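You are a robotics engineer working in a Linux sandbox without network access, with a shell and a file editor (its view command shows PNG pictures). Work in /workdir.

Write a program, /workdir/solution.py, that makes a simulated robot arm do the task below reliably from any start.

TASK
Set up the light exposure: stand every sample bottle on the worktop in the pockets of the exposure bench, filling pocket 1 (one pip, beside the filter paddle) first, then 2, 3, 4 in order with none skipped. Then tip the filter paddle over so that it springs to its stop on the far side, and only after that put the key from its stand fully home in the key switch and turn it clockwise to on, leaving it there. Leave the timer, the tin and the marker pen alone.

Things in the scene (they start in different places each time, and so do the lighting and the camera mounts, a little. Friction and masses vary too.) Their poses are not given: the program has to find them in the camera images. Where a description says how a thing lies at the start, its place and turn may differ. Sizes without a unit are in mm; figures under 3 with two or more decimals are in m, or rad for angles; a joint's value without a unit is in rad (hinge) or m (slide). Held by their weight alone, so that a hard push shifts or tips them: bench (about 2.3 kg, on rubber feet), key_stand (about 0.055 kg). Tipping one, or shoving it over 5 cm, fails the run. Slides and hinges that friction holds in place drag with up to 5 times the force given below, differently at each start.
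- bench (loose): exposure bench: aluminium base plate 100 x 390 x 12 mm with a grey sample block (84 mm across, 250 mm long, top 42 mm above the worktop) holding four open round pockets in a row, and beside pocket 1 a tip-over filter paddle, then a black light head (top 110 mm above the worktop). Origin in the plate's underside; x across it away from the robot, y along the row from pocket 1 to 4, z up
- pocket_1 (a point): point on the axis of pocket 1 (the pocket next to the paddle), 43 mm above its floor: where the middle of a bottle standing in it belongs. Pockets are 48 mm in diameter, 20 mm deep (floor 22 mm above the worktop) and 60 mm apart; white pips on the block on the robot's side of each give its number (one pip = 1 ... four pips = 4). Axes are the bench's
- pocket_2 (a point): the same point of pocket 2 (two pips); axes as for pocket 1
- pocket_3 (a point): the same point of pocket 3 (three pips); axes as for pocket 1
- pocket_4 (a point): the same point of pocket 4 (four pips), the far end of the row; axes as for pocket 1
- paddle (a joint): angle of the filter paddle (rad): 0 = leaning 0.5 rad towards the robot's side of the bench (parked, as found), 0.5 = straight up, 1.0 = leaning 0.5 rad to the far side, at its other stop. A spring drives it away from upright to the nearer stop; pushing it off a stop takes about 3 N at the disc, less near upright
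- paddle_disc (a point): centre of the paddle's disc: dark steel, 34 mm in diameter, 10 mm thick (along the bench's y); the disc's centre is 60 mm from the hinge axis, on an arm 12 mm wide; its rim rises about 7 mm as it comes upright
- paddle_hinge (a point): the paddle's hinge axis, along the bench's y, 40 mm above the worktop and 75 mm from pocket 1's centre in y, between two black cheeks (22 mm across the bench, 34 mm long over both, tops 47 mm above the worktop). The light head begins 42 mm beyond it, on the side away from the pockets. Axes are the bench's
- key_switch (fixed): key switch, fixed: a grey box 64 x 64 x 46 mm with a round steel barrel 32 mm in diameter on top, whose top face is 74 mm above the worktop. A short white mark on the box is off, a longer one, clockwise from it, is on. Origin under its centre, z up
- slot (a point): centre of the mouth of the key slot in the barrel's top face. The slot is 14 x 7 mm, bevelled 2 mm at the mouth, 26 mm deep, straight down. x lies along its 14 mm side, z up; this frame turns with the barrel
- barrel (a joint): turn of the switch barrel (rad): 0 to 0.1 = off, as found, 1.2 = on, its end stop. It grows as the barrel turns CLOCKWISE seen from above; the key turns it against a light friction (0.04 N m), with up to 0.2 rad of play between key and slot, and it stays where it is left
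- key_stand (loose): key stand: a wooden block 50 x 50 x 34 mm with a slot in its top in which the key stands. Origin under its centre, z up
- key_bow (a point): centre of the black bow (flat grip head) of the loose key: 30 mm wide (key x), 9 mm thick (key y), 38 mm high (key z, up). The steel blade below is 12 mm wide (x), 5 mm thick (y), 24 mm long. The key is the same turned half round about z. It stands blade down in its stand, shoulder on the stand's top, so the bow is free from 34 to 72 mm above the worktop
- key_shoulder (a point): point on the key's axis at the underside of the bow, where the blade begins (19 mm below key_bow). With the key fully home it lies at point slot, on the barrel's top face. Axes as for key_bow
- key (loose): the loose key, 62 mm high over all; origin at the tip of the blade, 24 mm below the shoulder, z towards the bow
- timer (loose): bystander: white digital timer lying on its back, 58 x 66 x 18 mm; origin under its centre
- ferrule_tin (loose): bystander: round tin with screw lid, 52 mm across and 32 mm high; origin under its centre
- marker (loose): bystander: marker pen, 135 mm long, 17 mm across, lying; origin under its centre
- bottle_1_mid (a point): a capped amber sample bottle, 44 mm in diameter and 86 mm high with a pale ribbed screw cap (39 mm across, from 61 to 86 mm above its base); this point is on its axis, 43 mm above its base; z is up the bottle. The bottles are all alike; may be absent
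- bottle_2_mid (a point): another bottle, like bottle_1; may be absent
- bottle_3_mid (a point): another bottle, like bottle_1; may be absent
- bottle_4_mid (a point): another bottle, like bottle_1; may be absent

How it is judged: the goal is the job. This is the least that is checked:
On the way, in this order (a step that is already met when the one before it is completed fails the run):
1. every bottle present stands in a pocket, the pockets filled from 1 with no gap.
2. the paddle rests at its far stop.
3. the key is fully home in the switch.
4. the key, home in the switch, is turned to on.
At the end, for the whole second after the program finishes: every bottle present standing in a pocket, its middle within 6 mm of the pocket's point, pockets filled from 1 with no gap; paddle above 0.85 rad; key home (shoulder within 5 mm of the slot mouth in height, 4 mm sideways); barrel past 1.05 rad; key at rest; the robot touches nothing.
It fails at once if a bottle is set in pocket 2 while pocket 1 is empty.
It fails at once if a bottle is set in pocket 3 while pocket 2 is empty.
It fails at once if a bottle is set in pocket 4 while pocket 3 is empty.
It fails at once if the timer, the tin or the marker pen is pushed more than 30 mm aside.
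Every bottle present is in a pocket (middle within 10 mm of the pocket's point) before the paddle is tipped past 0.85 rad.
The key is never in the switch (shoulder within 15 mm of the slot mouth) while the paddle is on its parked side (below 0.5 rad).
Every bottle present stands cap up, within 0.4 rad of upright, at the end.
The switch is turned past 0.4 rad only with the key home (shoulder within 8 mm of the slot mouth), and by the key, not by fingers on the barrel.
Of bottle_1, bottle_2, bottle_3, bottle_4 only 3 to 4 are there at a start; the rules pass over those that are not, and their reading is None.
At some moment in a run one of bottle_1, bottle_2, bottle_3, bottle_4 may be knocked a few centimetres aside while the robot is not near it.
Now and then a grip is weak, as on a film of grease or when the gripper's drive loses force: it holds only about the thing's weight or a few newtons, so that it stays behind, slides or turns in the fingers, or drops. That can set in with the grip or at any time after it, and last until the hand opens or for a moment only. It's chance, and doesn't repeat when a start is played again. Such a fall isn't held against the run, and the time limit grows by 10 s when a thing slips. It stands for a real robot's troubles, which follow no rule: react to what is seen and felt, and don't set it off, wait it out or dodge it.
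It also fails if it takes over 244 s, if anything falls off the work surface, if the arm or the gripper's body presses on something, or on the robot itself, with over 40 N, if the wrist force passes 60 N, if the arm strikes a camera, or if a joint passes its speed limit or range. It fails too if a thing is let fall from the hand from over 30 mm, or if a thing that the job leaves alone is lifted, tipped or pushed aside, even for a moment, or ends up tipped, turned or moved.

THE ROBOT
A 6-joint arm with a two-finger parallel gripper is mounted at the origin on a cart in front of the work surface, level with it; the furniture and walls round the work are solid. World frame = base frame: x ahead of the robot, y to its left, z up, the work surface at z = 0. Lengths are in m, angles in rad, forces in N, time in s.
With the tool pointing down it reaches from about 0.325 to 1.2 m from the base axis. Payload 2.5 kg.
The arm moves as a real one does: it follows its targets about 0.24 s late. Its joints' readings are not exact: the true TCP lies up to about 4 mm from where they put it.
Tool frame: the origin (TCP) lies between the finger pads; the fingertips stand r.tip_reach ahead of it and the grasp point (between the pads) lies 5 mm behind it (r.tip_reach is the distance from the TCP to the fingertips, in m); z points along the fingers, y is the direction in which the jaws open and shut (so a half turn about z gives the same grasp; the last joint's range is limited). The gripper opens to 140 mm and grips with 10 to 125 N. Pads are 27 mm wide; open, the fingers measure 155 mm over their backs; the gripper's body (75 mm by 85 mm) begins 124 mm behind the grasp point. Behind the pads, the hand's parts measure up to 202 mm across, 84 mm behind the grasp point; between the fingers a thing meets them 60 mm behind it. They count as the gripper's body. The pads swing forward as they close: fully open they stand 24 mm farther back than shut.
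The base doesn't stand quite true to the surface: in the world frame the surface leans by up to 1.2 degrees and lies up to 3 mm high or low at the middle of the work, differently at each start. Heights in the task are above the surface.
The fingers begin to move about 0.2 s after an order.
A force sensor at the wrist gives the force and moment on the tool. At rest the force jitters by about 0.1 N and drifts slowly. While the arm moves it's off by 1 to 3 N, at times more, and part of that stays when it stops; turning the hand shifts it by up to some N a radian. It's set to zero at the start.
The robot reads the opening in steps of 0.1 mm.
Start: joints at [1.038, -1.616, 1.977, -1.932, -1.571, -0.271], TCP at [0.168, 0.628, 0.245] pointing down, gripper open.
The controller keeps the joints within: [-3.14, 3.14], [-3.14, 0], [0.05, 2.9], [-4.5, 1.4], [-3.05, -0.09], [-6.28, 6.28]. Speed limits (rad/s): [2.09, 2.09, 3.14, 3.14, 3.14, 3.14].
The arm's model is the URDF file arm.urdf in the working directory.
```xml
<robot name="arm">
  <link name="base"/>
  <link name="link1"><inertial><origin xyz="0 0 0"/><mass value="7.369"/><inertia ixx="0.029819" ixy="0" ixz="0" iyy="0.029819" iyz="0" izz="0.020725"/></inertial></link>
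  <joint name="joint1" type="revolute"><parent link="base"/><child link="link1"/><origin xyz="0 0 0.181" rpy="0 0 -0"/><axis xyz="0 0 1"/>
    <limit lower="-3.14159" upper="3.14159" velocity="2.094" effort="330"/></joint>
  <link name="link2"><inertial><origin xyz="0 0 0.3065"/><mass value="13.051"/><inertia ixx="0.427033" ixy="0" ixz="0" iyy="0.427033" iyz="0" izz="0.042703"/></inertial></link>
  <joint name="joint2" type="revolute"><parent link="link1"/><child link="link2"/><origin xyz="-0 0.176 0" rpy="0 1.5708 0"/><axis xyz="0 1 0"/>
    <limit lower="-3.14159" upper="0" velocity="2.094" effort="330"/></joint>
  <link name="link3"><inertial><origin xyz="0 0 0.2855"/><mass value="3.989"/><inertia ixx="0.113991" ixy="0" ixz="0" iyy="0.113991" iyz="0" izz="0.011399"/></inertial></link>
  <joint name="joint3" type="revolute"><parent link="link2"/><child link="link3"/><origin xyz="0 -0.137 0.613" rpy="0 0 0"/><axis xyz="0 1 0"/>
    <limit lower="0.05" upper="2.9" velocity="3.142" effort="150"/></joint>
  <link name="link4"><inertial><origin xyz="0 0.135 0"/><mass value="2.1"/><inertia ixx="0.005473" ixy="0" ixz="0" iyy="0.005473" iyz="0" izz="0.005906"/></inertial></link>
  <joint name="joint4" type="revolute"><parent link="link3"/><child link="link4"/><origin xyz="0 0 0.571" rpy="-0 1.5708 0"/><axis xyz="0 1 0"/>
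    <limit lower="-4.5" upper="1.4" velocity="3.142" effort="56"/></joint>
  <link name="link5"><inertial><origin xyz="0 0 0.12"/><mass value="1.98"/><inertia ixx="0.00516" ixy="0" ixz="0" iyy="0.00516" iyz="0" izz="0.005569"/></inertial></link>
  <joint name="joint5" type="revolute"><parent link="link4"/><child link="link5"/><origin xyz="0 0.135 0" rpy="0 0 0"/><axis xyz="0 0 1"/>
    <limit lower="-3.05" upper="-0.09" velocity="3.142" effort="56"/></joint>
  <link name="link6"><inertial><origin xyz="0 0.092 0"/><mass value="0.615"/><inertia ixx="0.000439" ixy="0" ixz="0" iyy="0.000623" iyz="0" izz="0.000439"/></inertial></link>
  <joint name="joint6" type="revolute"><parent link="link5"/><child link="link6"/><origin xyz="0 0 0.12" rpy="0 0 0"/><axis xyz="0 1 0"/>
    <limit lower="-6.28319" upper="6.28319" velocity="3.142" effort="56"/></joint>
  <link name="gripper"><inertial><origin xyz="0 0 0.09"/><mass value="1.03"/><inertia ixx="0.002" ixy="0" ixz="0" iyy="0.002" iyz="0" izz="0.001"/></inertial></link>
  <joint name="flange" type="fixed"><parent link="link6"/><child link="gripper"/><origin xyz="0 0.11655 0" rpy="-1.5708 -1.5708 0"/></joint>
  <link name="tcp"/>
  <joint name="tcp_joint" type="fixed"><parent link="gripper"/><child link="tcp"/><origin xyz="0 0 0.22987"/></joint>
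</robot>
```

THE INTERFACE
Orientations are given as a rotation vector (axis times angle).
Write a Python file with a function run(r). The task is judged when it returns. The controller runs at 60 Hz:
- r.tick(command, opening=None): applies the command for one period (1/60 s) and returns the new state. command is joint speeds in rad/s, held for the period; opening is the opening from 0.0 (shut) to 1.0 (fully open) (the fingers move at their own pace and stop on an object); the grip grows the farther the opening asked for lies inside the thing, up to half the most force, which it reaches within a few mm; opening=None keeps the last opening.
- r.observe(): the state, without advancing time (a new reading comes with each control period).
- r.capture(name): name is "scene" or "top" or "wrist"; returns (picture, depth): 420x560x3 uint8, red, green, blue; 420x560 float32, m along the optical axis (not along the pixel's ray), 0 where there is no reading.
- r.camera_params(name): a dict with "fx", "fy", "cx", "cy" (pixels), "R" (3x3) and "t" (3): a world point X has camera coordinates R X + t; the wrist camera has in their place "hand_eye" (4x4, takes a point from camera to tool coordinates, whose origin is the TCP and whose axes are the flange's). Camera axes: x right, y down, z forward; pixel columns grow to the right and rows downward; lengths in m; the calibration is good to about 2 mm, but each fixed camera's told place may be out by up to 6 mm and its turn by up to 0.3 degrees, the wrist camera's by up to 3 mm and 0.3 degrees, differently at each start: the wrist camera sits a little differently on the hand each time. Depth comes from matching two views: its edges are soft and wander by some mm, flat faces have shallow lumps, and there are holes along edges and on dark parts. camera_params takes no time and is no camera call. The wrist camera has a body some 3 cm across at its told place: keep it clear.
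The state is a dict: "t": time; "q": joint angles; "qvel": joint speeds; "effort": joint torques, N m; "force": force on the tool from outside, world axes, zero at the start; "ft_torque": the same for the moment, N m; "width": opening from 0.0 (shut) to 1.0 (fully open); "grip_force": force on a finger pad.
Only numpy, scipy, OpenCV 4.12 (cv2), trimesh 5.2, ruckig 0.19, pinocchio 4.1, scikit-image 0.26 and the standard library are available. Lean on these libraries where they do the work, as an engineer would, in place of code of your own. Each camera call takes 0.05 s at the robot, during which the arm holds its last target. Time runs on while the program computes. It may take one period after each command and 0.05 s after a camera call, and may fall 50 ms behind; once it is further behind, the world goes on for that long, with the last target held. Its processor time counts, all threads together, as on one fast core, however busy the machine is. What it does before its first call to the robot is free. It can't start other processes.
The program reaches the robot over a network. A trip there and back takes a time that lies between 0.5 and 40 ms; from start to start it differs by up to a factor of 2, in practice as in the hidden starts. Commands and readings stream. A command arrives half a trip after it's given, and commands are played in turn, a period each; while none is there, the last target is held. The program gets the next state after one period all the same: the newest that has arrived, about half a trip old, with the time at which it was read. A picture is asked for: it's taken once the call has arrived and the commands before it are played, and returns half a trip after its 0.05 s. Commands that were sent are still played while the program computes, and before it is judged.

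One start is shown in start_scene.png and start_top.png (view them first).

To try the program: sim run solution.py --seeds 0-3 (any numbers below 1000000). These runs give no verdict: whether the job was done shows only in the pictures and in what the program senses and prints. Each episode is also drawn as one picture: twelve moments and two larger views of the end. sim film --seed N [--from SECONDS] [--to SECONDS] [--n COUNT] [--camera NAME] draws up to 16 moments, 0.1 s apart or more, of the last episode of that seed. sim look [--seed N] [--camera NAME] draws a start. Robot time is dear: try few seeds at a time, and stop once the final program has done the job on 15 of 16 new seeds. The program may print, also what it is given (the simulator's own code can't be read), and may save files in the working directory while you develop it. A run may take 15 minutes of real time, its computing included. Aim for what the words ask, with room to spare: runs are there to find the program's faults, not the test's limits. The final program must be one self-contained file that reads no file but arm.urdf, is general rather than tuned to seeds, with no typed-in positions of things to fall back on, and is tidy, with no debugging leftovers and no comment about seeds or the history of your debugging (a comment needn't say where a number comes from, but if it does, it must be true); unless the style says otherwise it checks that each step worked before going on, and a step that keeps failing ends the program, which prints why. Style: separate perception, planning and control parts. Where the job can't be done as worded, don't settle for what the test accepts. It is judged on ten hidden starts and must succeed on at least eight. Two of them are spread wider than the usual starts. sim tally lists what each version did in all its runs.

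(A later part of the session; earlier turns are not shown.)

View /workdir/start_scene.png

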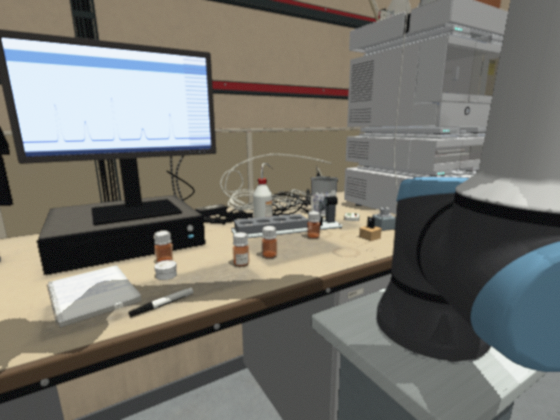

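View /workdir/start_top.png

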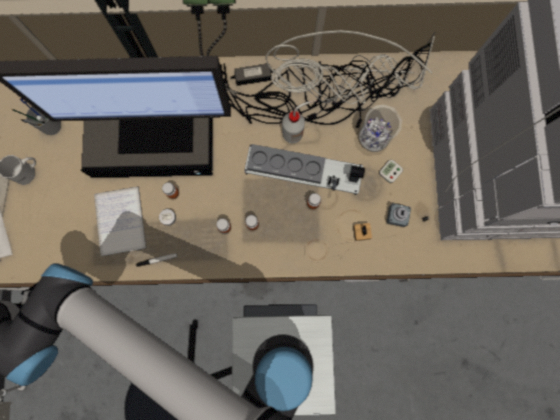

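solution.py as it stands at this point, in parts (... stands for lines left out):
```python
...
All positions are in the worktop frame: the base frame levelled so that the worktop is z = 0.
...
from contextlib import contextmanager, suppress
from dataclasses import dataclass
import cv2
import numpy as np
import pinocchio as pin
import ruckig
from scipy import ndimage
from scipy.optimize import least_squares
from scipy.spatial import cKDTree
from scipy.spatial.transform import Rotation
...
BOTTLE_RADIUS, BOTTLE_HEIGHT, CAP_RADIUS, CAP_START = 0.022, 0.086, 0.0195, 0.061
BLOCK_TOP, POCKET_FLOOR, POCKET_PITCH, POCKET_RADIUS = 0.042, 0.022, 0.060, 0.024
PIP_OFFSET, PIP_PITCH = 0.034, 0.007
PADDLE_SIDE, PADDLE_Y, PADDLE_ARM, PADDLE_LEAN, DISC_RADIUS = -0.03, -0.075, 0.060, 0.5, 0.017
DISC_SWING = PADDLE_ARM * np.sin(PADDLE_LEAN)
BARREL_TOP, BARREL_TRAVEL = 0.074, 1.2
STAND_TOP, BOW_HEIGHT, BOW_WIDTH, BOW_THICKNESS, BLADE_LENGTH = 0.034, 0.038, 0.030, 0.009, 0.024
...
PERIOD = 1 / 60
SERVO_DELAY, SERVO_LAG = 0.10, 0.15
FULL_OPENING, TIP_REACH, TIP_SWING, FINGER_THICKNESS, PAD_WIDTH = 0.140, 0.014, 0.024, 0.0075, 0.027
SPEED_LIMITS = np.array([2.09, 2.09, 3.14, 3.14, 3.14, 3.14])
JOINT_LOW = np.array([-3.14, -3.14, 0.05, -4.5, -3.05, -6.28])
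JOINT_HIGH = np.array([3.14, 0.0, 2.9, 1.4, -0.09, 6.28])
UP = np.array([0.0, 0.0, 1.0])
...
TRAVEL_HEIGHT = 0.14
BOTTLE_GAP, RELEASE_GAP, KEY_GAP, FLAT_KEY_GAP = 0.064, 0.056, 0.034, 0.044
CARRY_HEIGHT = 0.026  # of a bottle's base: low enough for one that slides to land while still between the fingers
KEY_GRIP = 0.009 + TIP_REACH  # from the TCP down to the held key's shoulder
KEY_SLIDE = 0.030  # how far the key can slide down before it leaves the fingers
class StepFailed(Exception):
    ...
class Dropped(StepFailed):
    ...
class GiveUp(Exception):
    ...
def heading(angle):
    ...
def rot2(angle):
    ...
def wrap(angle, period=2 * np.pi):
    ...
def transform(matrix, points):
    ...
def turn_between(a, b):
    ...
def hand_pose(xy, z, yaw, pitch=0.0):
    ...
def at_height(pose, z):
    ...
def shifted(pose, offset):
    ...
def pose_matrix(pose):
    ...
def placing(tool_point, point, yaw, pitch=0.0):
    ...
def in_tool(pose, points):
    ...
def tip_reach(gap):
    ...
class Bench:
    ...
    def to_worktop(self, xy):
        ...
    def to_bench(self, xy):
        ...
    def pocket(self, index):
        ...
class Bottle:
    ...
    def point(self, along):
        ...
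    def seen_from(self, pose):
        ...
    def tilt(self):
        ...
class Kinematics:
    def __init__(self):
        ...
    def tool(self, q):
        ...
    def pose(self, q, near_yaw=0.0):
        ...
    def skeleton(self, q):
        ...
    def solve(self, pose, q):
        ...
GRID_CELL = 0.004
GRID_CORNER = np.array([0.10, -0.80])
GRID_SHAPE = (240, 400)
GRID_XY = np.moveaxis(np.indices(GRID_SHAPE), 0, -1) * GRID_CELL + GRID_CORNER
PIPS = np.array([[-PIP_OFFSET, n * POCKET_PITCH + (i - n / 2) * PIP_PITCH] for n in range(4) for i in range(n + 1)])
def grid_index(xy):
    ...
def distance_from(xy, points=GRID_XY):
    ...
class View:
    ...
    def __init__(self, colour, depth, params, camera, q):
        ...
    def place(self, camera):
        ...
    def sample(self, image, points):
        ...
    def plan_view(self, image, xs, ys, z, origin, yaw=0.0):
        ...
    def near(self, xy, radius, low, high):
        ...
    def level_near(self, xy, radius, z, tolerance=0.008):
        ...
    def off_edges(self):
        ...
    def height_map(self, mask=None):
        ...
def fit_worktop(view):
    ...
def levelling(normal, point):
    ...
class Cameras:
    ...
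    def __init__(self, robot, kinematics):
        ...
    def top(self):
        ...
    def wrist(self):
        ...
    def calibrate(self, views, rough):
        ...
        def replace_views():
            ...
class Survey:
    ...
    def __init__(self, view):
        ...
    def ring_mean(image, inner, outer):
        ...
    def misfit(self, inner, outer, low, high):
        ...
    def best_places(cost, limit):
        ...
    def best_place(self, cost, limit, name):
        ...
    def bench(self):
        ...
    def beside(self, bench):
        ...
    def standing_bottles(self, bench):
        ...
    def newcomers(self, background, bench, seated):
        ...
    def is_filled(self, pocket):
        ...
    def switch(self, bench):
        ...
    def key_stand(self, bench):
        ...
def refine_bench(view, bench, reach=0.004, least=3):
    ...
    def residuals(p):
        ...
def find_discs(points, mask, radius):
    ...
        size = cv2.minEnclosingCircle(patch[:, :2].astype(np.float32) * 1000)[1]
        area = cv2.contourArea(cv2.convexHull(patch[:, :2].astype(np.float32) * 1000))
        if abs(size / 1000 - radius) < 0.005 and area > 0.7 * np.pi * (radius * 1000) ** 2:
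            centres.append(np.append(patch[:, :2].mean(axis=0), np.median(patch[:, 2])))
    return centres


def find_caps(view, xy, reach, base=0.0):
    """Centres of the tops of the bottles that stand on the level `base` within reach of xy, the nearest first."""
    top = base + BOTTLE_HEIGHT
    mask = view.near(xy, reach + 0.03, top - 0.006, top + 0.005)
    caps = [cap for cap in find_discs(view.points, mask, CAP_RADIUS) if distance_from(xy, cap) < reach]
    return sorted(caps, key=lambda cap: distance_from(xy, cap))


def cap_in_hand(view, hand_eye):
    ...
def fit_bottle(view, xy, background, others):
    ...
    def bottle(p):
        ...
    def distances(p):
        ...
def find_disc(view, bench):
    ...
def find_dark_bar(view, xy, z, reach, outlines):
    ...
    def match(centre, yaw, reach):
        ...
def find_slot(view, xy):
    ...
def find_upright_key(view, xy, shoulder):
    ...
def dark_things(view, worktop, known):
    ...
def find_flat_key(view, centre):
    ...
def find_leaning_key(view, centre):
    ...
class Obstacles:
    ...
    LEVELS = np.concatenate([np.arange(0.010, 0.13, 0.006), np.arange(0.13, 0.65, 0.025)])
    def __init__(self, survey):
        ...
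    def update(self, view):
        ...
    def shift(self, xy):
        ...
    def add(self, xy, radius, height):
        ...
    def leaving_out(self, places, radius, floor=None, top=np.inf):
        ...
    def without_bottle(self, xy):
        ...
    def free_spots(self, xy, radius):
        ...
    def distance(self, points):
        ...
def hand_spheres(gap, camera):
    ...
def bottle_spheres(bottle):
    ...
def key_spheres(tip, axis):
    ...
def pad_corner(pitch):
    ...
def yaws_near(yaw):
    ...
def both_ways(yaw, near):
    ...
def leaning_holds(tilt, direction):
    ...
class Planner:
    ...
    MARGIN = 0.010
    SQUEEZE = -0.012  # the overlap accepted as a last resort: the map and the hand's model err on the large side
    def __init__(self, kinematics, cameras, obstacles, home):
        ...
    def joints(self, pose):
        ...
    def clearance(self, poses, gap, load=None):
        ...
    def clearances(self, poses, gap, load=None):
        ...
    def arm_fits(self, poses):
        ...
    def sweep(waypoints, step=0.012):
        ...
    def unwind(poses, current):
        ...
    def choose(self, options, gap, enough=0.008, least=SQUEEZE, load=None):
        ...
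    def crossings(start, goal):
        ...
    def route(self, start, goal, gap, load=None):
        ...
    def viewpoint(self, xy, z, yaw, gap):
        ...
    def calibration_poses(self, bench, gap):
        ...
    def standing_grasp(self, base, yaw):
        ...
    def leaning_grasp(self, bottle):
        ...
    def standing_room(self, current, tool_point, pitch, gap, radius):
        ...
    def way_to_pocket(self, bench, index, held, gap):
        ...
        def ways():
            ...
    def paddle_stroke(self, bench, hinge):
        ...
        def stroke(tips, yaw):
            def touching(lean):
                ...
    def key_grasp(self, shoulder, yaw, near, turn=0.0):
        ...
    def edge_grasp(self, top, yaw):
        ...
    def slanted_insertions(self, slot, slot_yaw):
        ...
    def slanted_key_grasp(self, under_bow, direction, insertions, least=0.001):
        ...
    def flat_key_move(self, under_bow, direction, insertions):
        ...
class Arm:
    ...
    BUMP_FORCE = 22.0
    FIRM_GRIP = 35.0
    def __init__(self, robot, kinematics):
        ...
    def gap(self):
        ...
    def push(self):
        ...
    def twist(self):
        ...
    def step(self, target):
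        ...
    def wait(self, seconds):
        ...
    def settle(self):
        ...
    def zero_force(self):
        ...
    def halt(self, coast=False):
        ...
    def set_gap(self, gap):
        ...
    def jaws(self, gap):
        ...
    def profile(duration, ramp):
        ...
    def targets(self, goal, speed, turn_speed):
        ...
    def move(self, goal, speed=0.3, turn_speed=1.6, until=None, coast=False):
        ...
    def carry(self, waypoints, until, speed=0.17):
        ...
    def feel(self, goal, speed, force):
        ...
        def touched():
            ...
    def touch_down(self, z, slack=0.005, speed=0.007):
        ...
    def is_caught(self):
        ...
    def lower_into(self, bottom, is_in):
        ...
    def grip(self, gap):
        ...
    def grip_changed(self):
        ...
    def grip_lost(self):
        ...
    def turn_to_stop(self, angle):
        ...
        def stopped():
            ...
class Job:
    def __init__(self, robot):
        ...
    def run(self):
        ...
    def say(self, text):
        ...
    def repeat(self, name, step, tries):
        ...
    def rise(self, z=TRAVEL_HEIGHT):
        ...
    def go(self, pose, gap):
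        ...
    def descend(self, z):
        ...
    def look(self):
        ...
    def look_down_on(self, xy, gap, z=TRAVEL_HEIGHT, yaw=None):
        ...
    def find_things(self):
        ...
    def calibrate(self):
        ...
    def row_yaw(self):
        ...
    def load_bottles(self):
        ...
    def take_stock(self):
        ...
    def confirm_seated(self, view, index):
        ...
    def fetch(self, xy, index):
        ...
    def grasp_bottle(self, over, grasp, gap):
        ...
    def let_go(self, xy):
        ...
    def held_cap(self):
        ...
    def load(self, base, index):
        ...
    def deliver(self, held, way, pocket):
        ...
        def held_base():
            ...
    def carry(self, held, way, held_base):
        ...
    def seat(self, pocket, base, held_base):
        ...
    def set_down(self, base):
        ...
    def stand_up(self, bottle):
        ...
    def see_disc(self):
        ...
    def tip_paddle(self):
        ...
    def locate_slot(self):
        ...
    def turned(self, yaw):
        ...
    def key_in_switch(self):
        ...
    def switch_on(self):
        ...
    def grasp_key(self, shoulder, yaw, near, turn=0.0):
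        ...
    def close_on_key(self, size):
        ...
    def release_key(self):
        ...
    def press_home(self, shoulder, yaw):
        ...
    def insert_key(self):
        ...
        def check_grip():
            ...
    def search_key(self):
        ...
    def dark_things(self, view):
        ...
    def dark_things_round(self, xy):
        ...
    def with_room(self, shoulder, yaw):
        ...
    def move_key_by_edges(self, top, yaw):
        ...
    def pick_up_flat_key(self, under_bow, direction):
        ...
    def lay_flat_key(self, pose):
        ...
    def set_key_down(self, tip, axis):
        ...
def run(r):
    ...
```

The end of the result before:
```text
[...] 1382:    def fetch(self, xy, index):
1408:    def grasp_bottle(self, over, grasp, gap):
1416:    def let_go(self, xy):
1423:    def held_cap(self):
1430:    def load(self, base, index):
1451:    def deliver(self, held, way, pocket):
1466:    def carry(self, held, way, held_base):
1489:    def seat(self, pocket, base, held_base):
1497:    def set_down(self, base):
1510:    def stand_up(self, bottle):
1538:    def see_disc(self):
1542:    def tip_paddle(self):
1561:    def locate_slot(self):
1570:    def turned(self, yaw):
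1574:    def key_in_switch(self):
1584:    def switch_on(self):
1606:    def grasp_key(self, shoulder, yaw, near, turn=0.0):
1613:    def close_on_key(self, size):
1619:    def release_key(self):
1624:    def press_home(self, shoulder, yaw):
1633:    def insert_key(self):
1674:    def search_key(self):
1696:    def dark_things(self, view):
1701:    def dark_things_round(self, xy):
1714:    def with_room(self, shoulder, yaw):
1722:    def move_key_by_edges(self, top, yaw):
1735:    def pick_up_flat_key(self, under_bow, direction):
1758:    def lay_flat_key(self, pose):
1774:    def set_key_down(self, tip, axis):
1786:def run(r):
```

```bash
cd /workdir; sed -n '1349,1537p' solution.py; grep -n "def find_bottles\|def find_bottle\|def fit_bottle\|class Bottle\|def .*bottle" solution.py; sim film --seed 2013 --from 79 --to 94 --n 12 --camera wrist
```

```text
    def load_bottles(self):
        while True:
            if not self.loose or len(self.seated) == 4:
                self.take_stock()
                if not self.loose or len(self.seated) == 4:
                    break
            index = min(set(range(4)) - self.seated)
            gate = self.bench.to_worktop([-0.09, index * POCKET_PITCH])
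            self.loose.sort(key=lambda xy: distance_from(gate, xy))
            self.fetch(self.loose.pop(0), index)
        if len(self.seated) < 3 or max(self.seated) >= len(self.seated):
            raise StepFailed("a bottle is missing")

    def take_stock(self):
        """With the arm out of the way, see from overhead which pockets are filled and what is left."""
        self.go(self.home, BOTTLE_GAP)
        self.arm.settle()
        survey = Survey(self.cameras.top())
        self.seated = {index for index in self.seated if survey.is_filled(self.bench.pocket(index))}
        self.loose = survey.newcomers(self.obstacles.background, self.bench, self.seated)
        self.loose += [xy for xy in survey.standing_bottles(self.bench)
                       if all(distance_from(xy, known) > 0.04 for known in self.loose + self.dismissed)]
        for xy in self.loose:
            self.obstacles.add(xy, BOTTLE_RADIUS, BOTTLE_HEIGHT)
        self.say(f"  {len(self.seated)} in pockets, {len(self.loose)} left")

    def confirm_seated(self, view, index):
        if not find_caps(view, self.bench.pocket(index), 0.005, POCKET_FLOOR):
            return False
        self.seated.add(index)
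        self.say(f"  pocket {index + 1} is filled")
        return True

    def fetch(self, xy, index):
        """Deal with the bottle that is thought to be near xy: load it if it stands, else stand it up."""
        self.dismissed.append(xy)
        view = self.look_down_on(xy, BOTTLE_GAP, yaw=self.row_yaw)
        if distance_from(self.bench.pocket(index), xy) < 0.06 and self.confirm_seated(view, index):
            return
        background = self.obstacles.without_bottle(xy)
        others = self.loose + [self.bench.pocket(filled) for filled in self.seated]
        caps = [cap for cap in find_caps(view, xy, 0.1) if all(distance_from(cap, other) > 0.02 for other in others)]
        bottle = None if caps else fit_bottle(view, xy, background, others)
        if not caps and bottle is None:
            raise StepFailed("no bottle is where one was expected")
        self.dismissed.pop()
        self.obstacles.background = background
        if caps:
            if distance_from(xy, caps[0]) > 0.025:
                view = self.look_down_on(caps[0], BOTTLE_GAP)
                caps = find_caps(view, caps[0], 0.02) or caps
            self.load(np.append(caps[0][:2], view.level_near(caps[0], 0.1, 0.0)), index)
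            return
        middle = bottle.point(BOTTLE_HEIGHT / 2)
        bottle = fit_bottle(self.look_down_on(middle, BOTTLE_GAP), middle, background, others)
        if bottle is None or np.linalg.norm(bottle.point(BOTTLE_HEIGHT / 2) - middle) > 0.008:
            raise StepFailed("a fallen bottle has not come to rest")
        self.stand_up(bottle)

    def grasp_bottle(self, over, grasp, gap):
        self.go(over, gap)
        self.descend(grasp[2])
        self.arm.grip(0.025)
        if not 0.034 < self.arm.gap < 0.048:
            self.let_go(grasp)
            raise StepFailed("the fingers did not close on the bottle")

    def let_go(self, xy):
        """Open the hand, draw it up and note that a bottle is near xy."""
        self.arm.jaws(RELEASE_GAP)
        self.loose.append(np.array(xy[:2]))
        self.obstacles.add(xy, BOTTLE_RADIUS, BOTTLE_HEIGHT)
        self.rise(max(TRAVEL_HEIGHT + 0.005, self.arm.pose[2] + 0.05))

    def held_cap(self):
        self.arm.settle()
        cap = None if self.arm.grip_lost() else cap_in_hand(self.cameras.wrist(), self.cameras.hand_eye)
        if cap is None:
            raise Dropped("the bottle slipped out of the hand")
        return cap

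    def load(self, base, index):
        """Take the bottle that stands at `base` to a pocket."""
        arm, pocket = self.arm, self.bench.pocket(index)
        with self.obstacles.leaving_out([base], 0.034):
            over, grasp = self.planner.standing_grasp(base, self.row_yaw)
            held = Bottle(base, UP).seen_from(grasp)
            way = self.planner.way_to_pocket(self.bench, index, held, 2 * BOTTLE_RADIUS)
            self.grasp_bottle(over, grasp, BOTTLE_GAP)
        try:
            self.deliver(held, way, pocket)
        except StepFailed:
            self.let_go(arm.pose)
            raise
        self.let_go(pocket)
        view = self.look()
        if not self.confirm_seated(view, index):
            raise StepFailed("the bottle does not stand in its pocket")
        self.loose.pop()
        with suppress(StepFailed):
            self.bench = refine_bench(view, self.bench)

    def deliver(self, held, way, pocket):
        """Bring the gripped bottle down in the pocket, or if that fails, on the worktop."""
        cap_to_base = np.array([0, 0, held.base[2] - self.held_cap()[2]])

        def held_base():
            return self.held_cap() + cap_to_base

        try:
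            self.seat(pocket, self.carry(held, way, held_base), held_base)
        except Dropped:
            raise
        except StepFailed:
            self.set_down(held_base() * [0, 0, 1])
            raise

    def carry(self, held, way, held_base):
        """Carry the bottle to over its pocket, watching the grip. Returns where its base then is in the tool frame."""
        arm = self.arm
        lifted = shifted(arm.pose, CARRY_HEIGHT * UP)
        path = self.planner.route(lifted, way[0], 2 * BOTTLE_RADIUS, bottle_spheres(held))
        way = self.planner.unwind(way, path[-1])
        for leg in ([lifted], path, way[1:]):
            gave_way = arm.carry(leg, arm.grip_changed)
            base = held_base()
            if gave_way or abs(base[0]) > 0.005 or abs(base[2] - held.base[2]) > 0.003:
                break
        else:
            return base
        self.say(f"  the grip gave way: the bottle has slid {abs(base[2] - held.base[2]) * 1000:.0f} mm")
        # Over the block the pocket is the nearest safe place, even for a bottle that has slid down onto the block.
        off_pocket = distance_from(way[-1], arm.pose)
        if abs(base[0]) < 0.005 and off_pocket < 0.06 and arm.pose[2] - base[2] > BLOCK_TOP - 0.004:
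            arm.move(at_height(way[-1], arm.pose[2]), 0.04)
            return held_base()
        if off_pocket < 0.006:
            raise Dropped("the bottle slid down into its pocket")
        raise StepFailed("the bottle slipped in the hand")

    def seat(self, pocket, base, held_base):
        arm = self.arm
        aim = placing(base, np.append(pocket, POCKET_FLOOR), arm.pose[3])
        arm.move(at_height(aim, arm.pose[2]), 0.1)
        arm.move(at_height(aim, min(arm.pose[2], base[2] + BLOCK_TOP + 0.016)), 0.06, until=arm.grip_changed)
        if not arm.lower_into(aim[2], lambda: arm.pose[2] - held_base()[2] < POCKET_FLOOR + 0.005):
            raise StepFailed("the bottle does not go into the pocket")

    def set_down(self, base):
        """Stand the held bottle, whose base is at `base` in the tool frame, on the worktop close by."""
        arm, z = self.arm, base[2]
        if arm.pose[2] > z + 0.008:
            pose = self.planner.standing_room(arm.pose, base, 0.0, RELEASE_GAP, 0.026)[1]
            if distance_from(pose, arm.pose) > 0.002:
                self.rise(arm.pose[2] + 0.01)
                load = bottle_spheres(Bottle(base, -UP))
                path = self.planner.route(arm.pose, at_height(pose, z + CARRY_HEIGHT), arm.gap, load)
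                if arm.carry(path, arm.grip_lost, 0.1):
                    raise Dropped("the bottle slipped out of the hand")
        arm.touch_down(z)

    def stand_up(self, bottle):
        """Take a bottle that lies, leans or stands on something, and stand it on the worktop."""
        arm = self.arm
        self.say(f"  standing up a bottle that is {bottle.tilt:.2f} rad off upright")
        with self.obstacles.leaving_out([bottle.point(along) for along in np.linspace(0.01, 0.076, 4)], 0.03):
            if bottle.tilt < 0.1:
                bottle = Bottle(bottle.point(BOTTLE_HEIGHT / 2) - UP * BOTTLE_HEIGHT / 2, UP)
                over, grasp = self.planner.standing_grasp(bottle.base, arm.pose[3])
            else:
                over, grasp = self.planner.leaning_grasp(bottle)
            held = bottle.seen_from(grasp)
            pitch = np.arctan2(held.axis[0], -held.axis[2])
            pose = self.planner.standing_room(grasp, held.base, pitch, RELEASE_GAP, 0.042)[1]
            path = self.planner.route(shifted(grasp, 0.05 * UP), shifted(pose, CARRY_HEIGHT * UP),
                                      2 * BOTTLE_RADIUS, bottle_spheres(held))
            self.grasp_bottle(over, grasp, RELEASE_GAP)
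        try:
            if arm.carry([shifted(arm.pose, 0.03 * UP)], arm.grip_changed, 0.08):
                arm.touch_down(grasp[2])
                raise StepFailed("the grip on the bottle gave way")
            if arm.carry(self.planner.unwind(path, arm.pose), arm.grip_lost):
                raise Dropped("the bottle slipped out of the hand")
            arm.touch_down(pose[2], 0.008)
        finally:
            self.let_go(transform(pose_matrix(arm.pose), held.base))

    # ------------------------------------------------------------------ paddle

138:class Bottle:
432:    def standing_bottles(self, bench):
530:def fit_bottle(view, xy, background, others):
546:    def bottle(p):
725:    def without_bottle(self, xy):
763:def bottle_spheres(bottle):
933:    def leaning_grasp(self, bottle):
1349:    def load_bottles(self):
1408:    def grasp_bottle(self, over, grasp, gap):
1510:    def stand_up(self, bottle):
picture: /workdir/pics/part_10_2013.png
```

View /workdir/pics/part_10_2013.png

```bash
cd /workdir; grep -n "def find_caps" -A32 solution.py; python - <<'E'
import cv2,glob,numpy as np
fs=sorted(glob.glob('pics/film_*_20??.png'),key=lambda f:f[-8:])
for k in range(2):
    t=[]
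    for f in fs[8*k:8*k+8]:
        im=cv2.imread(f)[675:]
        im=cv2.resize(im,None,fx=.8,fy=.8,interpolation=cv2.INTER_AREA)
        cv2.putText(im,f[-8:-4],(5,45),0,1,(0,0,255),2); t.append(im)
    cv2.imwrite(f'end{k}.png',np.vstack([np.hstack(t[i:i+2]) for i in range(0,8,2)]))
E
```

View /workdir/end0.png

View /workdir/end1.png

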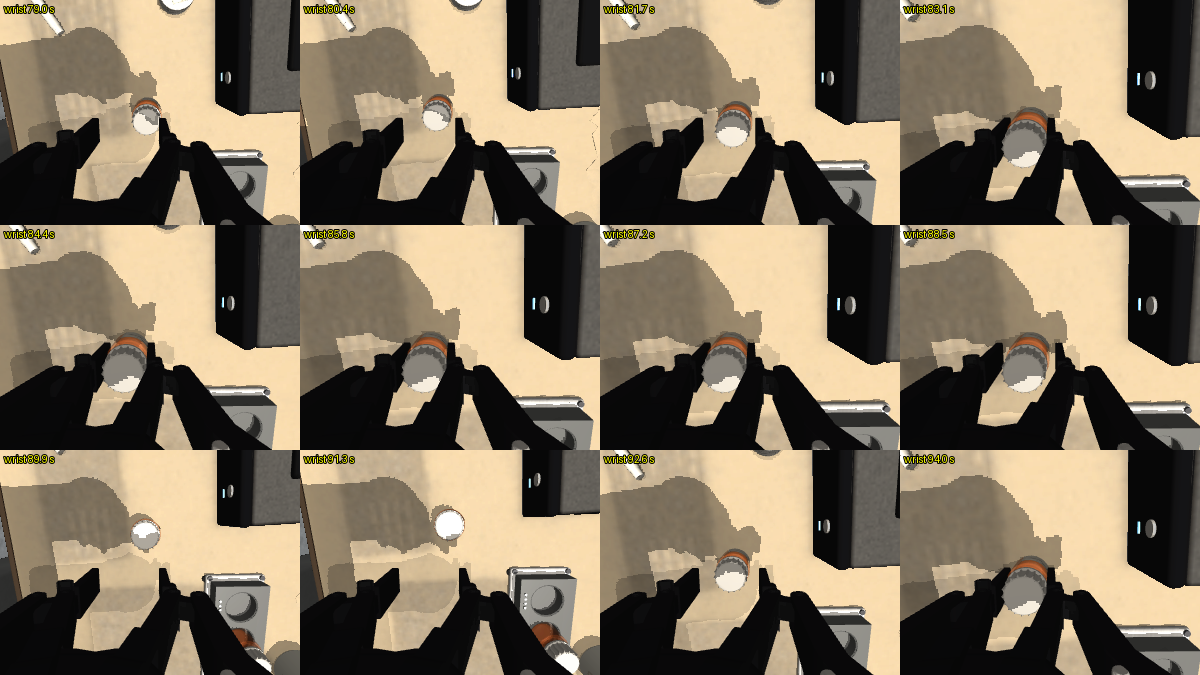

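```text
512:def find_caps(view, xy, reach, base=0.0):
513-    """Centres of the tops of the bottles that stand on the level `base` within reach of xy, the nearest first."""
514-    top = base + BOTTLE_HEIGHT
515-    mask = view.near(xy, reach + 0.03, top - 0.006, top + 0.005)
516-    caps = [cap for cap in find_discs(view.points, mask, CAP_RADIUS) if distance_from(xy, cap) < reach]
517-    return sorted(caps, key=lambda cap: distance_from(xy, cap))
518-
519-
520-def cap_in_hand(view, hand_eye):
521-    """Centre of the top of the bottle between the fingers, in the tool frame, or None."""
522-    points = transform(hand_eye, view.camera_points[view.in_hand & (view.colour.min(axis=2) > 40)])
523-    points = points[(np.abs(points[:, 1]) < 0.016) & (points[:, 2] > -0.065)]
524-    if len(points) < 600:
525-        return None
526-    top = points[points[:, 2] < np.percentile(points[:, 2], 20) + 0.003]
527-    return np.array([np.percentile(top[:, 0], [1, 99]).mean(), 0.0, np.median(top[:, 2])])
528-
529-
530-def fit_bottle(view, xy, background, others):
531-    """A bottle in any attitude near xy, fitted to what rises above the background, or None.
532-
533-    `others` are the places of upright bottles to leave out.
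534-    """
535-    mask = view.off_edges() & view.near(xy, 0.085, 0.008, 0.15)
536-    mask &= view.points[..., 2] > ndimage.maximum_filter(background, 3)[grid_index(view.points[..., :2])] + 0.008
537-    mask &= view.colour.max(axis=2) > 45
538-    for other in others:
539-        mask &= distance_from(other, view.points) > BOTTLE_RADIUS + 0.003
540-    if mask.sum() < 600:
541-        return None
542-    every = mask.sum() // 400
543-    points, colour = view.points[mask][::every], view.colour[mask][::every]
544-    amber = colour[:, 0] > 1.6 * colour[:, 1]
```

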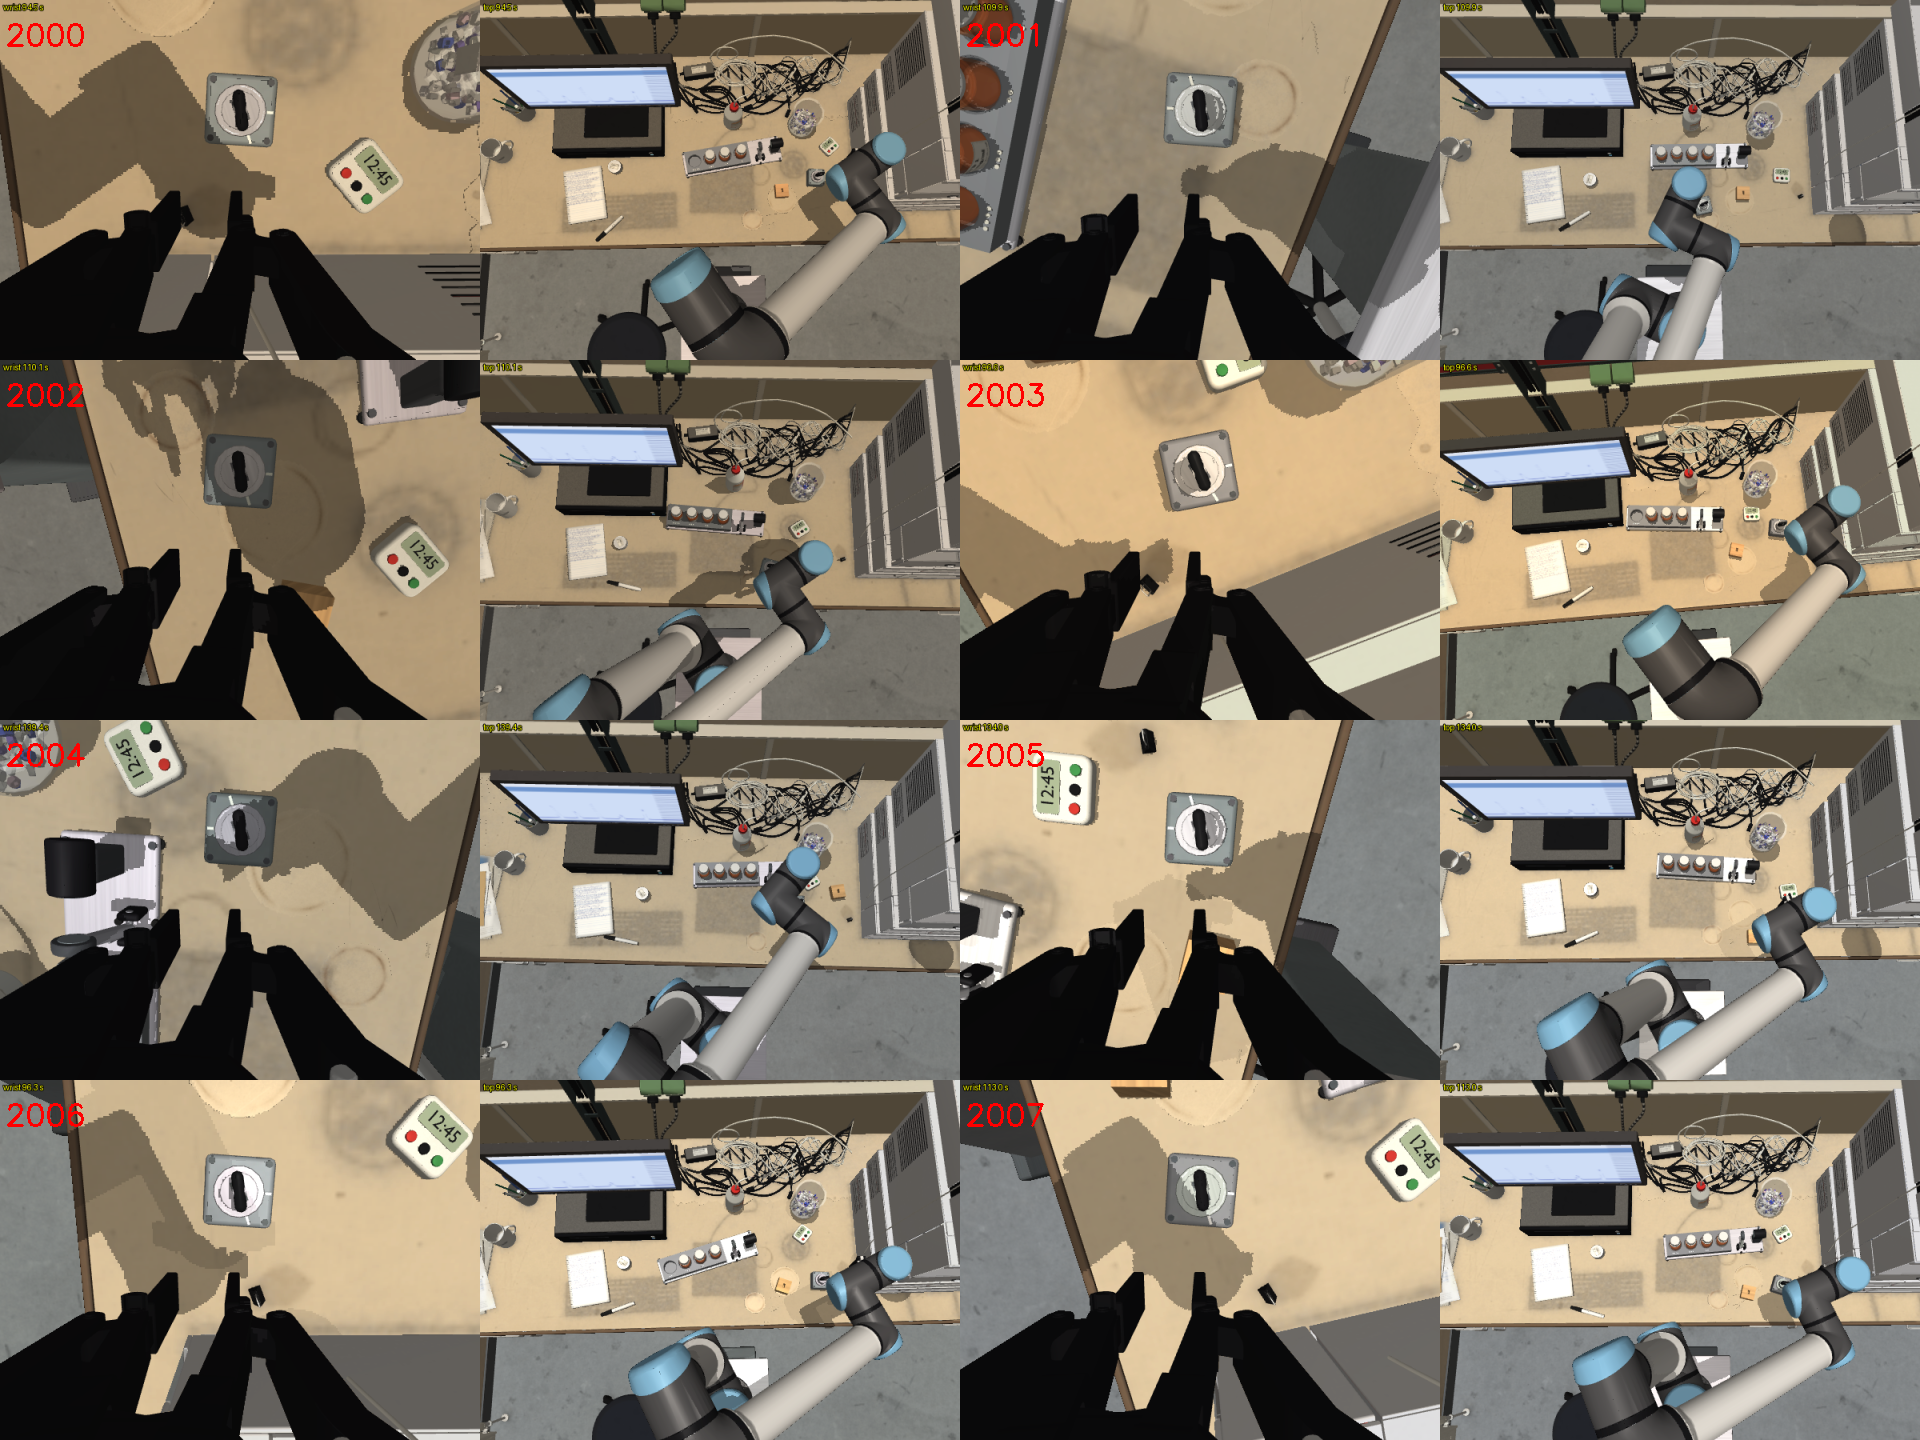

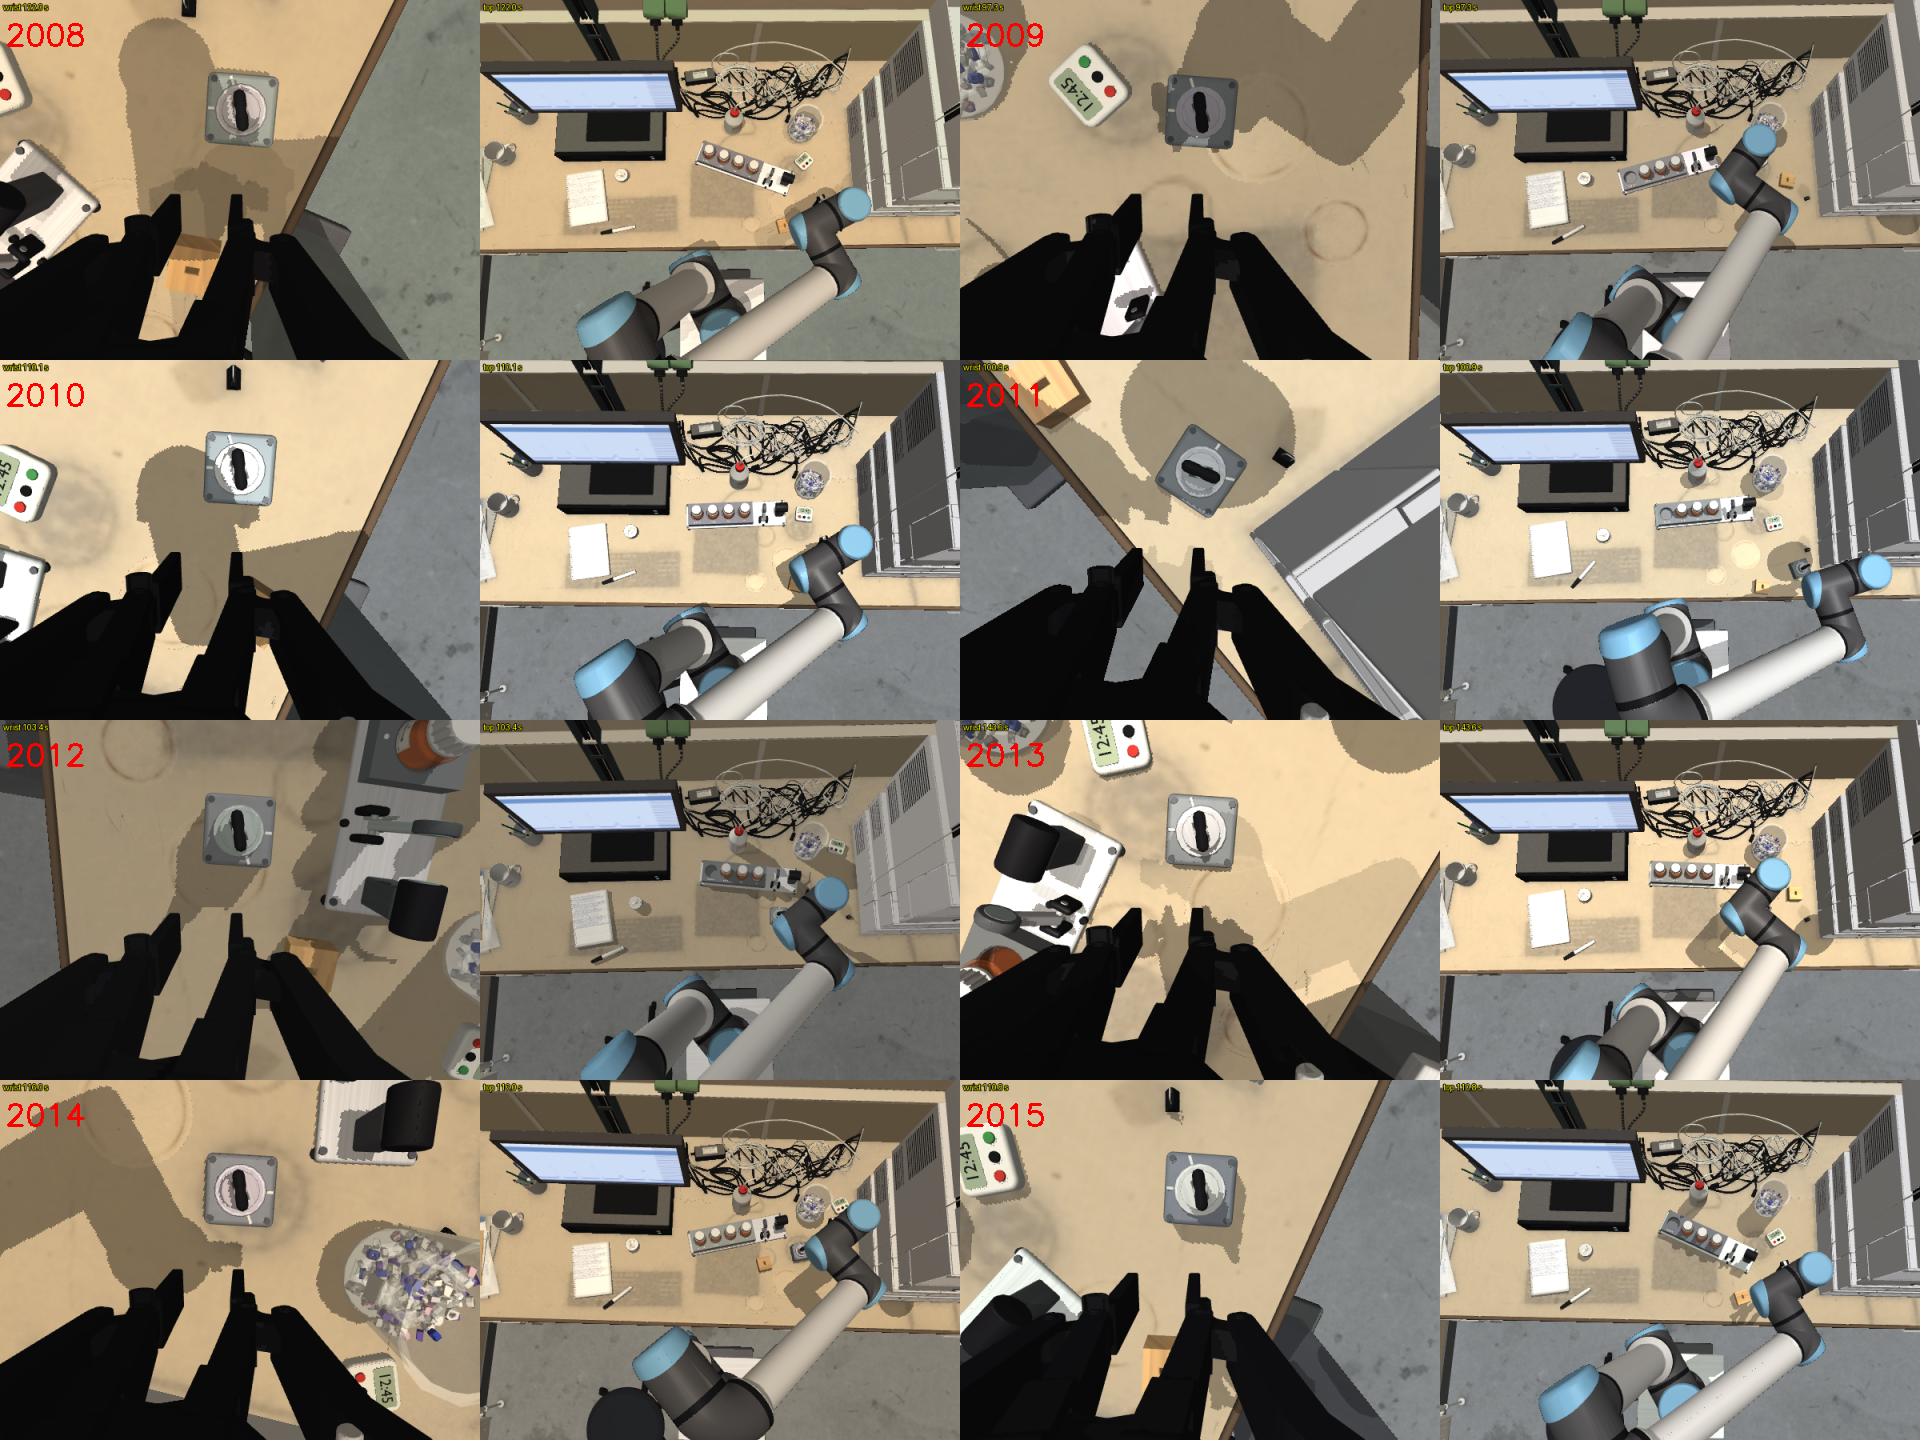

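```bash
cd /workdir; sim tally | tail -25; cat f1.txt f2.txt f3.txt f4.txt | grep -E "^seed|gave way|setback|standing up|done|peaks" | cut -c1-130; md5sum solution.py; grep -n "^import\|^from\|open(\|urdf" solution.py
```

```text
versions 1-8: 51 runs
version 9, dev.py: 1 runs, on seeds 3; peak wrist force 21 N, highest fall 27 mm, largest shift of a thing to be left alone 0 mm
version 10, dev.py: 2 runs, on seeds 4-5; peak wrist force 27 N, highest fall 60 mm, largest shift of a thing to be left alone 18 mm
version 11, dev.py: 3 runs, on seeds 6-8; peak wrist force 6 N, highest fall 79 mm, largest shift of a thing to be left alone 3 mm
version 12, dev.py: 2 runs, on seeds 6-7; peak wrist force 83 N, highest fall 79 mm, largest shift of a thing to be left alone 0 mm
version 13, dev.py: 4 runs, on seeds 9-12; peak wrist force 14 N, highest fall 0 mm, largest shift of a thing to be left alone 0 mm
version 14, dev.py: 3 runs, on seeds 7-9; peak wrist force 44 N, highest fall 79 mm, largest shift of a thing to be left alone 2 mm
version 15, dev.py: 3 runs, on seeds 7-9; peak wrist force 19 N, highest fall 79 mm, largest shift of a thing to be left alone 4 mm
version 16, dev.py: 2 runs, on seeds 13-14; peak wrist force 18 N, highest fall 60 mm, largest shift of a thing to be left alone 2 mm
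version 17, dev.py: 2 runs, on seeds 4,15; peak wrist force 12 N, highest fall 2 mm, largest shift of a thing to be left alone 0 mm
version 18, dev.py: 2 runs, on seeds 3,106; peak wrist force 60 N, highest fall 0 mm, largest shift of a thing to be left alone 1 mm
version 19, solution.py: 2 runs, on seeds 107,119; peak wrist force 19 N, highest fall 0 mm, largest shift of a thing to be left alone 0 mm
version 20, solution.py as it stands: 16 runs, on seeds 2000-2015; peak wrist force 20 N, highest fall 0 mm, largest shift of a thing to be left alone 0 mm
seed 2000: ran (94.52 s, 2.66 s of it while the program computed)
  peaks (forces smoothed over 0.04 s; joint_speed as a share of its limit): {'wrist_N': 10.57, 'joint_speed': 0.51}
     92.8 s  done
seed 2001: ran (109.92 s, 2.55 s of it while the program computed)
  peaks (forces smoothed over 0.04 s; joint_speed as a share of its limit): {'wrist_N': 14.03, 'joint_speed': 0.55}
    108.2 s  done
seed 2002: ran (110.12 s, 2.83 s of it while the program computed)
  peaks (forces smoothed over 0.04 s; joint_speed as a share of its limit): {'wrist_N': 10.99, 'joint_speed': 0.51}
    108.4 s  done
seed 2003: ran (96.61 s, 2.7 s of it while the program computed)
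  peaks (forces smoothed over 0.04 s; joint_speed as a share of its limit): {'wrist_N': 12.08, 'joint_speed': 0.51}
     94.9 s  done
seed 2000 drawn, picture: /workdir/pics/film_81_2000.png
seed 2001 drawn, picture: /workdir/pics/film_81_2001.png
seed 2002 drawn, picture: /workdir/pics/film_81_2002.png
seed 2003 drawn, picture: /workdir/pics/film_81_2003.png
seed 2004: ran (139.38 s, 3.03 s of it while the program computed)
  peaks (forces smoothed over 0.04 s; joint_speed as a share of its limit): {'wrist_N': 16.92, 'joint_speed': 0.51}
     13.5 s    the grip gave way: the bottle has slid 0 mm
     15.7 s    setback: the bottle slipped in the hand
     35.6 s    the grip gave way: the bottle has slid 0 mm
     37.8 s    setback: the bottle slipped in the hand
     79.1 s    the grip gave way: the bottle has slid 4 mm
     83.7 s    setback: the bottle slipped in the hand
    137.6 s  done
seed 2005: ran (134.02 s, 2.83 s of it while the program computed)
  peaks (forces smoothed over 0.04 s; joint_speed as a share of its limit): {'wrist_N': 12.32, 'joint_speed': 0.55}
     47.2 s    the grip gave way: the bottle has slid 8 mm
     51.0 s    setback: the bottle slipped in the hand
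     76.1 s    the grip gave way: the bottle has slid 1 mm
     80.1 s    setback: the bottle slipped in the hand
    132.3 s  done
seed 2006: ran (96.28 s, 2.59 s of it while the program computed)
  peaks (forces smoothed over 0.04 s; joint_speed as a share of its limit): {'wrist_N': 10.99, 'joint_speed': 0.51}
     94.5 s  done
seed 2007: ran (113.03 s, 2.95 s of it while the program computed)
  peaks (forces smoothed over 0.04 s; joint_speed as a share of its limit): {'wrist_N': 11.75, 'joint_speed': 0.51}
    111.3 s  done
seed 2004 drawn, picture: /workdir/pics/film_85_2004.png
seed 2005 drawn, picture: /workdir/pics/film_85_2005.png
seed 2006 drawn, picture: /workdir/pics/film_85_2006.png
seed 2007 drawn, picture: /workdir/pics/film_85_2007.png
seed 2008: ran (122.03 s, 3.6 s of it while the program computed)
  peaks (forces smoothed over 0.04 s; joint_speed as a share of its limit): {'wrist_N': 12.26, 'joint_speed': 0.55}
     98.5 s    setback: the grip on the key gave way
    120.3 s  done
seed 2009: ran (97.33 s, 2.83 s of it while the program computed)
  peaks (forces smoothed over 0.04 s; joint_speed as a share of its limit): {'wrist_N': 11.98, 'joint_speed': 0.55}
     95.6 s  done
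seed 2010: ran (110.07 s, 2.78 s of it while the program computed)
  peaks (forces smoothed over 0.04 s; joint_speed as a share of its limit): {'wrist_N': 12.4, 'joint_speed': 0.55}
    108.3 s  done
seed 2011: ran (100.87 s, 2.62 s of it while the program computed)
  peaks (forces smoothed over 0.04 s; joint_speed as a share of its limit): {'wrist_N': 11.73, 'joint_speed': 0.51}
     99.1 s  done
seed 2008 drawn, picture: /workdir/pics/film_89_2008.png
seed 2009 drawn, picture: /workdir/pics/film_89_2009.png
seed 2010 drawn, picture: /workdir/pics/film_89_2010.png
seed 2011 drawn, picture: /workdir/pics/film_89_2011.png
seed 2012: ran (103.43 s, 2.57 s of it while the program computed)
  peaks (forces smoothed over 0.04 s; joint_speed as a share of its limit): {'wrist_N': 20.34, 'joint_speed': 0.51}
     45.4 s    the grip gave way: the bottle has slid 0 mm
     47.7 s    setback: the bottle slipped in the hand
    101.7 s  done
seed 2013: ran (143.61 s, 3.37 s of it while the program computed)
  peaks (forces smoothed over 0.04 s; joint_speed as a share of its limit): {'wrist_N': 17.99, 'joint_speed': 0.51}
     13.7 s    the grip gave way: the bottle has slid 0 mm
     16.2 s    setback: the bottle slipped in the hand
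     51.9 s    the grip gave way: the bottle has slid 0 mm
     54.1 s    setback: the bottle slipped in the hand
     58.8 s    the grip gave way: the bottle has slid 0 mm
     61.4 s    setback: the bottle slipped in the hand
     79.5 s    standing up a bottle that is 0.02 rad off upright
    141.9 s  done
seed 2014: ran (115.99 s, 2.57 s of it while the program computed)
  peaks (forces smoothed over 0.04 s; joint_speed as a share of its limit): {'wrist_N': 11.77, 'joint_speed': 0.52}
    114.4 s  done
seed 2015: ran (110.85 s, 2.74 s of it while the program computed)
  peaks (forces smoothed over 0.04 s; joint_speed as a share of its limit): {'wrist_N': 11.17, 'joint_speed': 0.54}
     44.5 s    the grip gave way: the bottle has slid 0 mm
     47.1 s    setback: the bottle slipped in the hand
     51.8 s    the grip gave way: the bottle has slid 0 mm
     54.3 s    setback: the bottle slipped in the hand
    109.1 s  done
seed 2012 drawn, picture: /workdir/pics/film_93_2012.png
seed 2013 drawn, picture: /workdir/pics/film_93_2013.png
seed 2014 drawn, picture: /workdir/pics/film_93_2014.png
seed 2015 drawn, picture: /workdir/pics/film_93_2015.png
f436b6301cf5dde1f1d7d34b87bef131  solution.py
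10:from contextlib import contextmanager, suppress
11:from dataclasses import dataclass
13:import cv2
14:import numpy as np
15:import pinocchio as pin
16:import ruckig
17:from scipy import ndimage
18:from scipy.optimize import least_squares
19:from scipy.spatial import cKDTree
20:from scipy.spatial.transform import Rotation
158:        self.model = pin.buildModelFromUrdf("arm.urdf")
```

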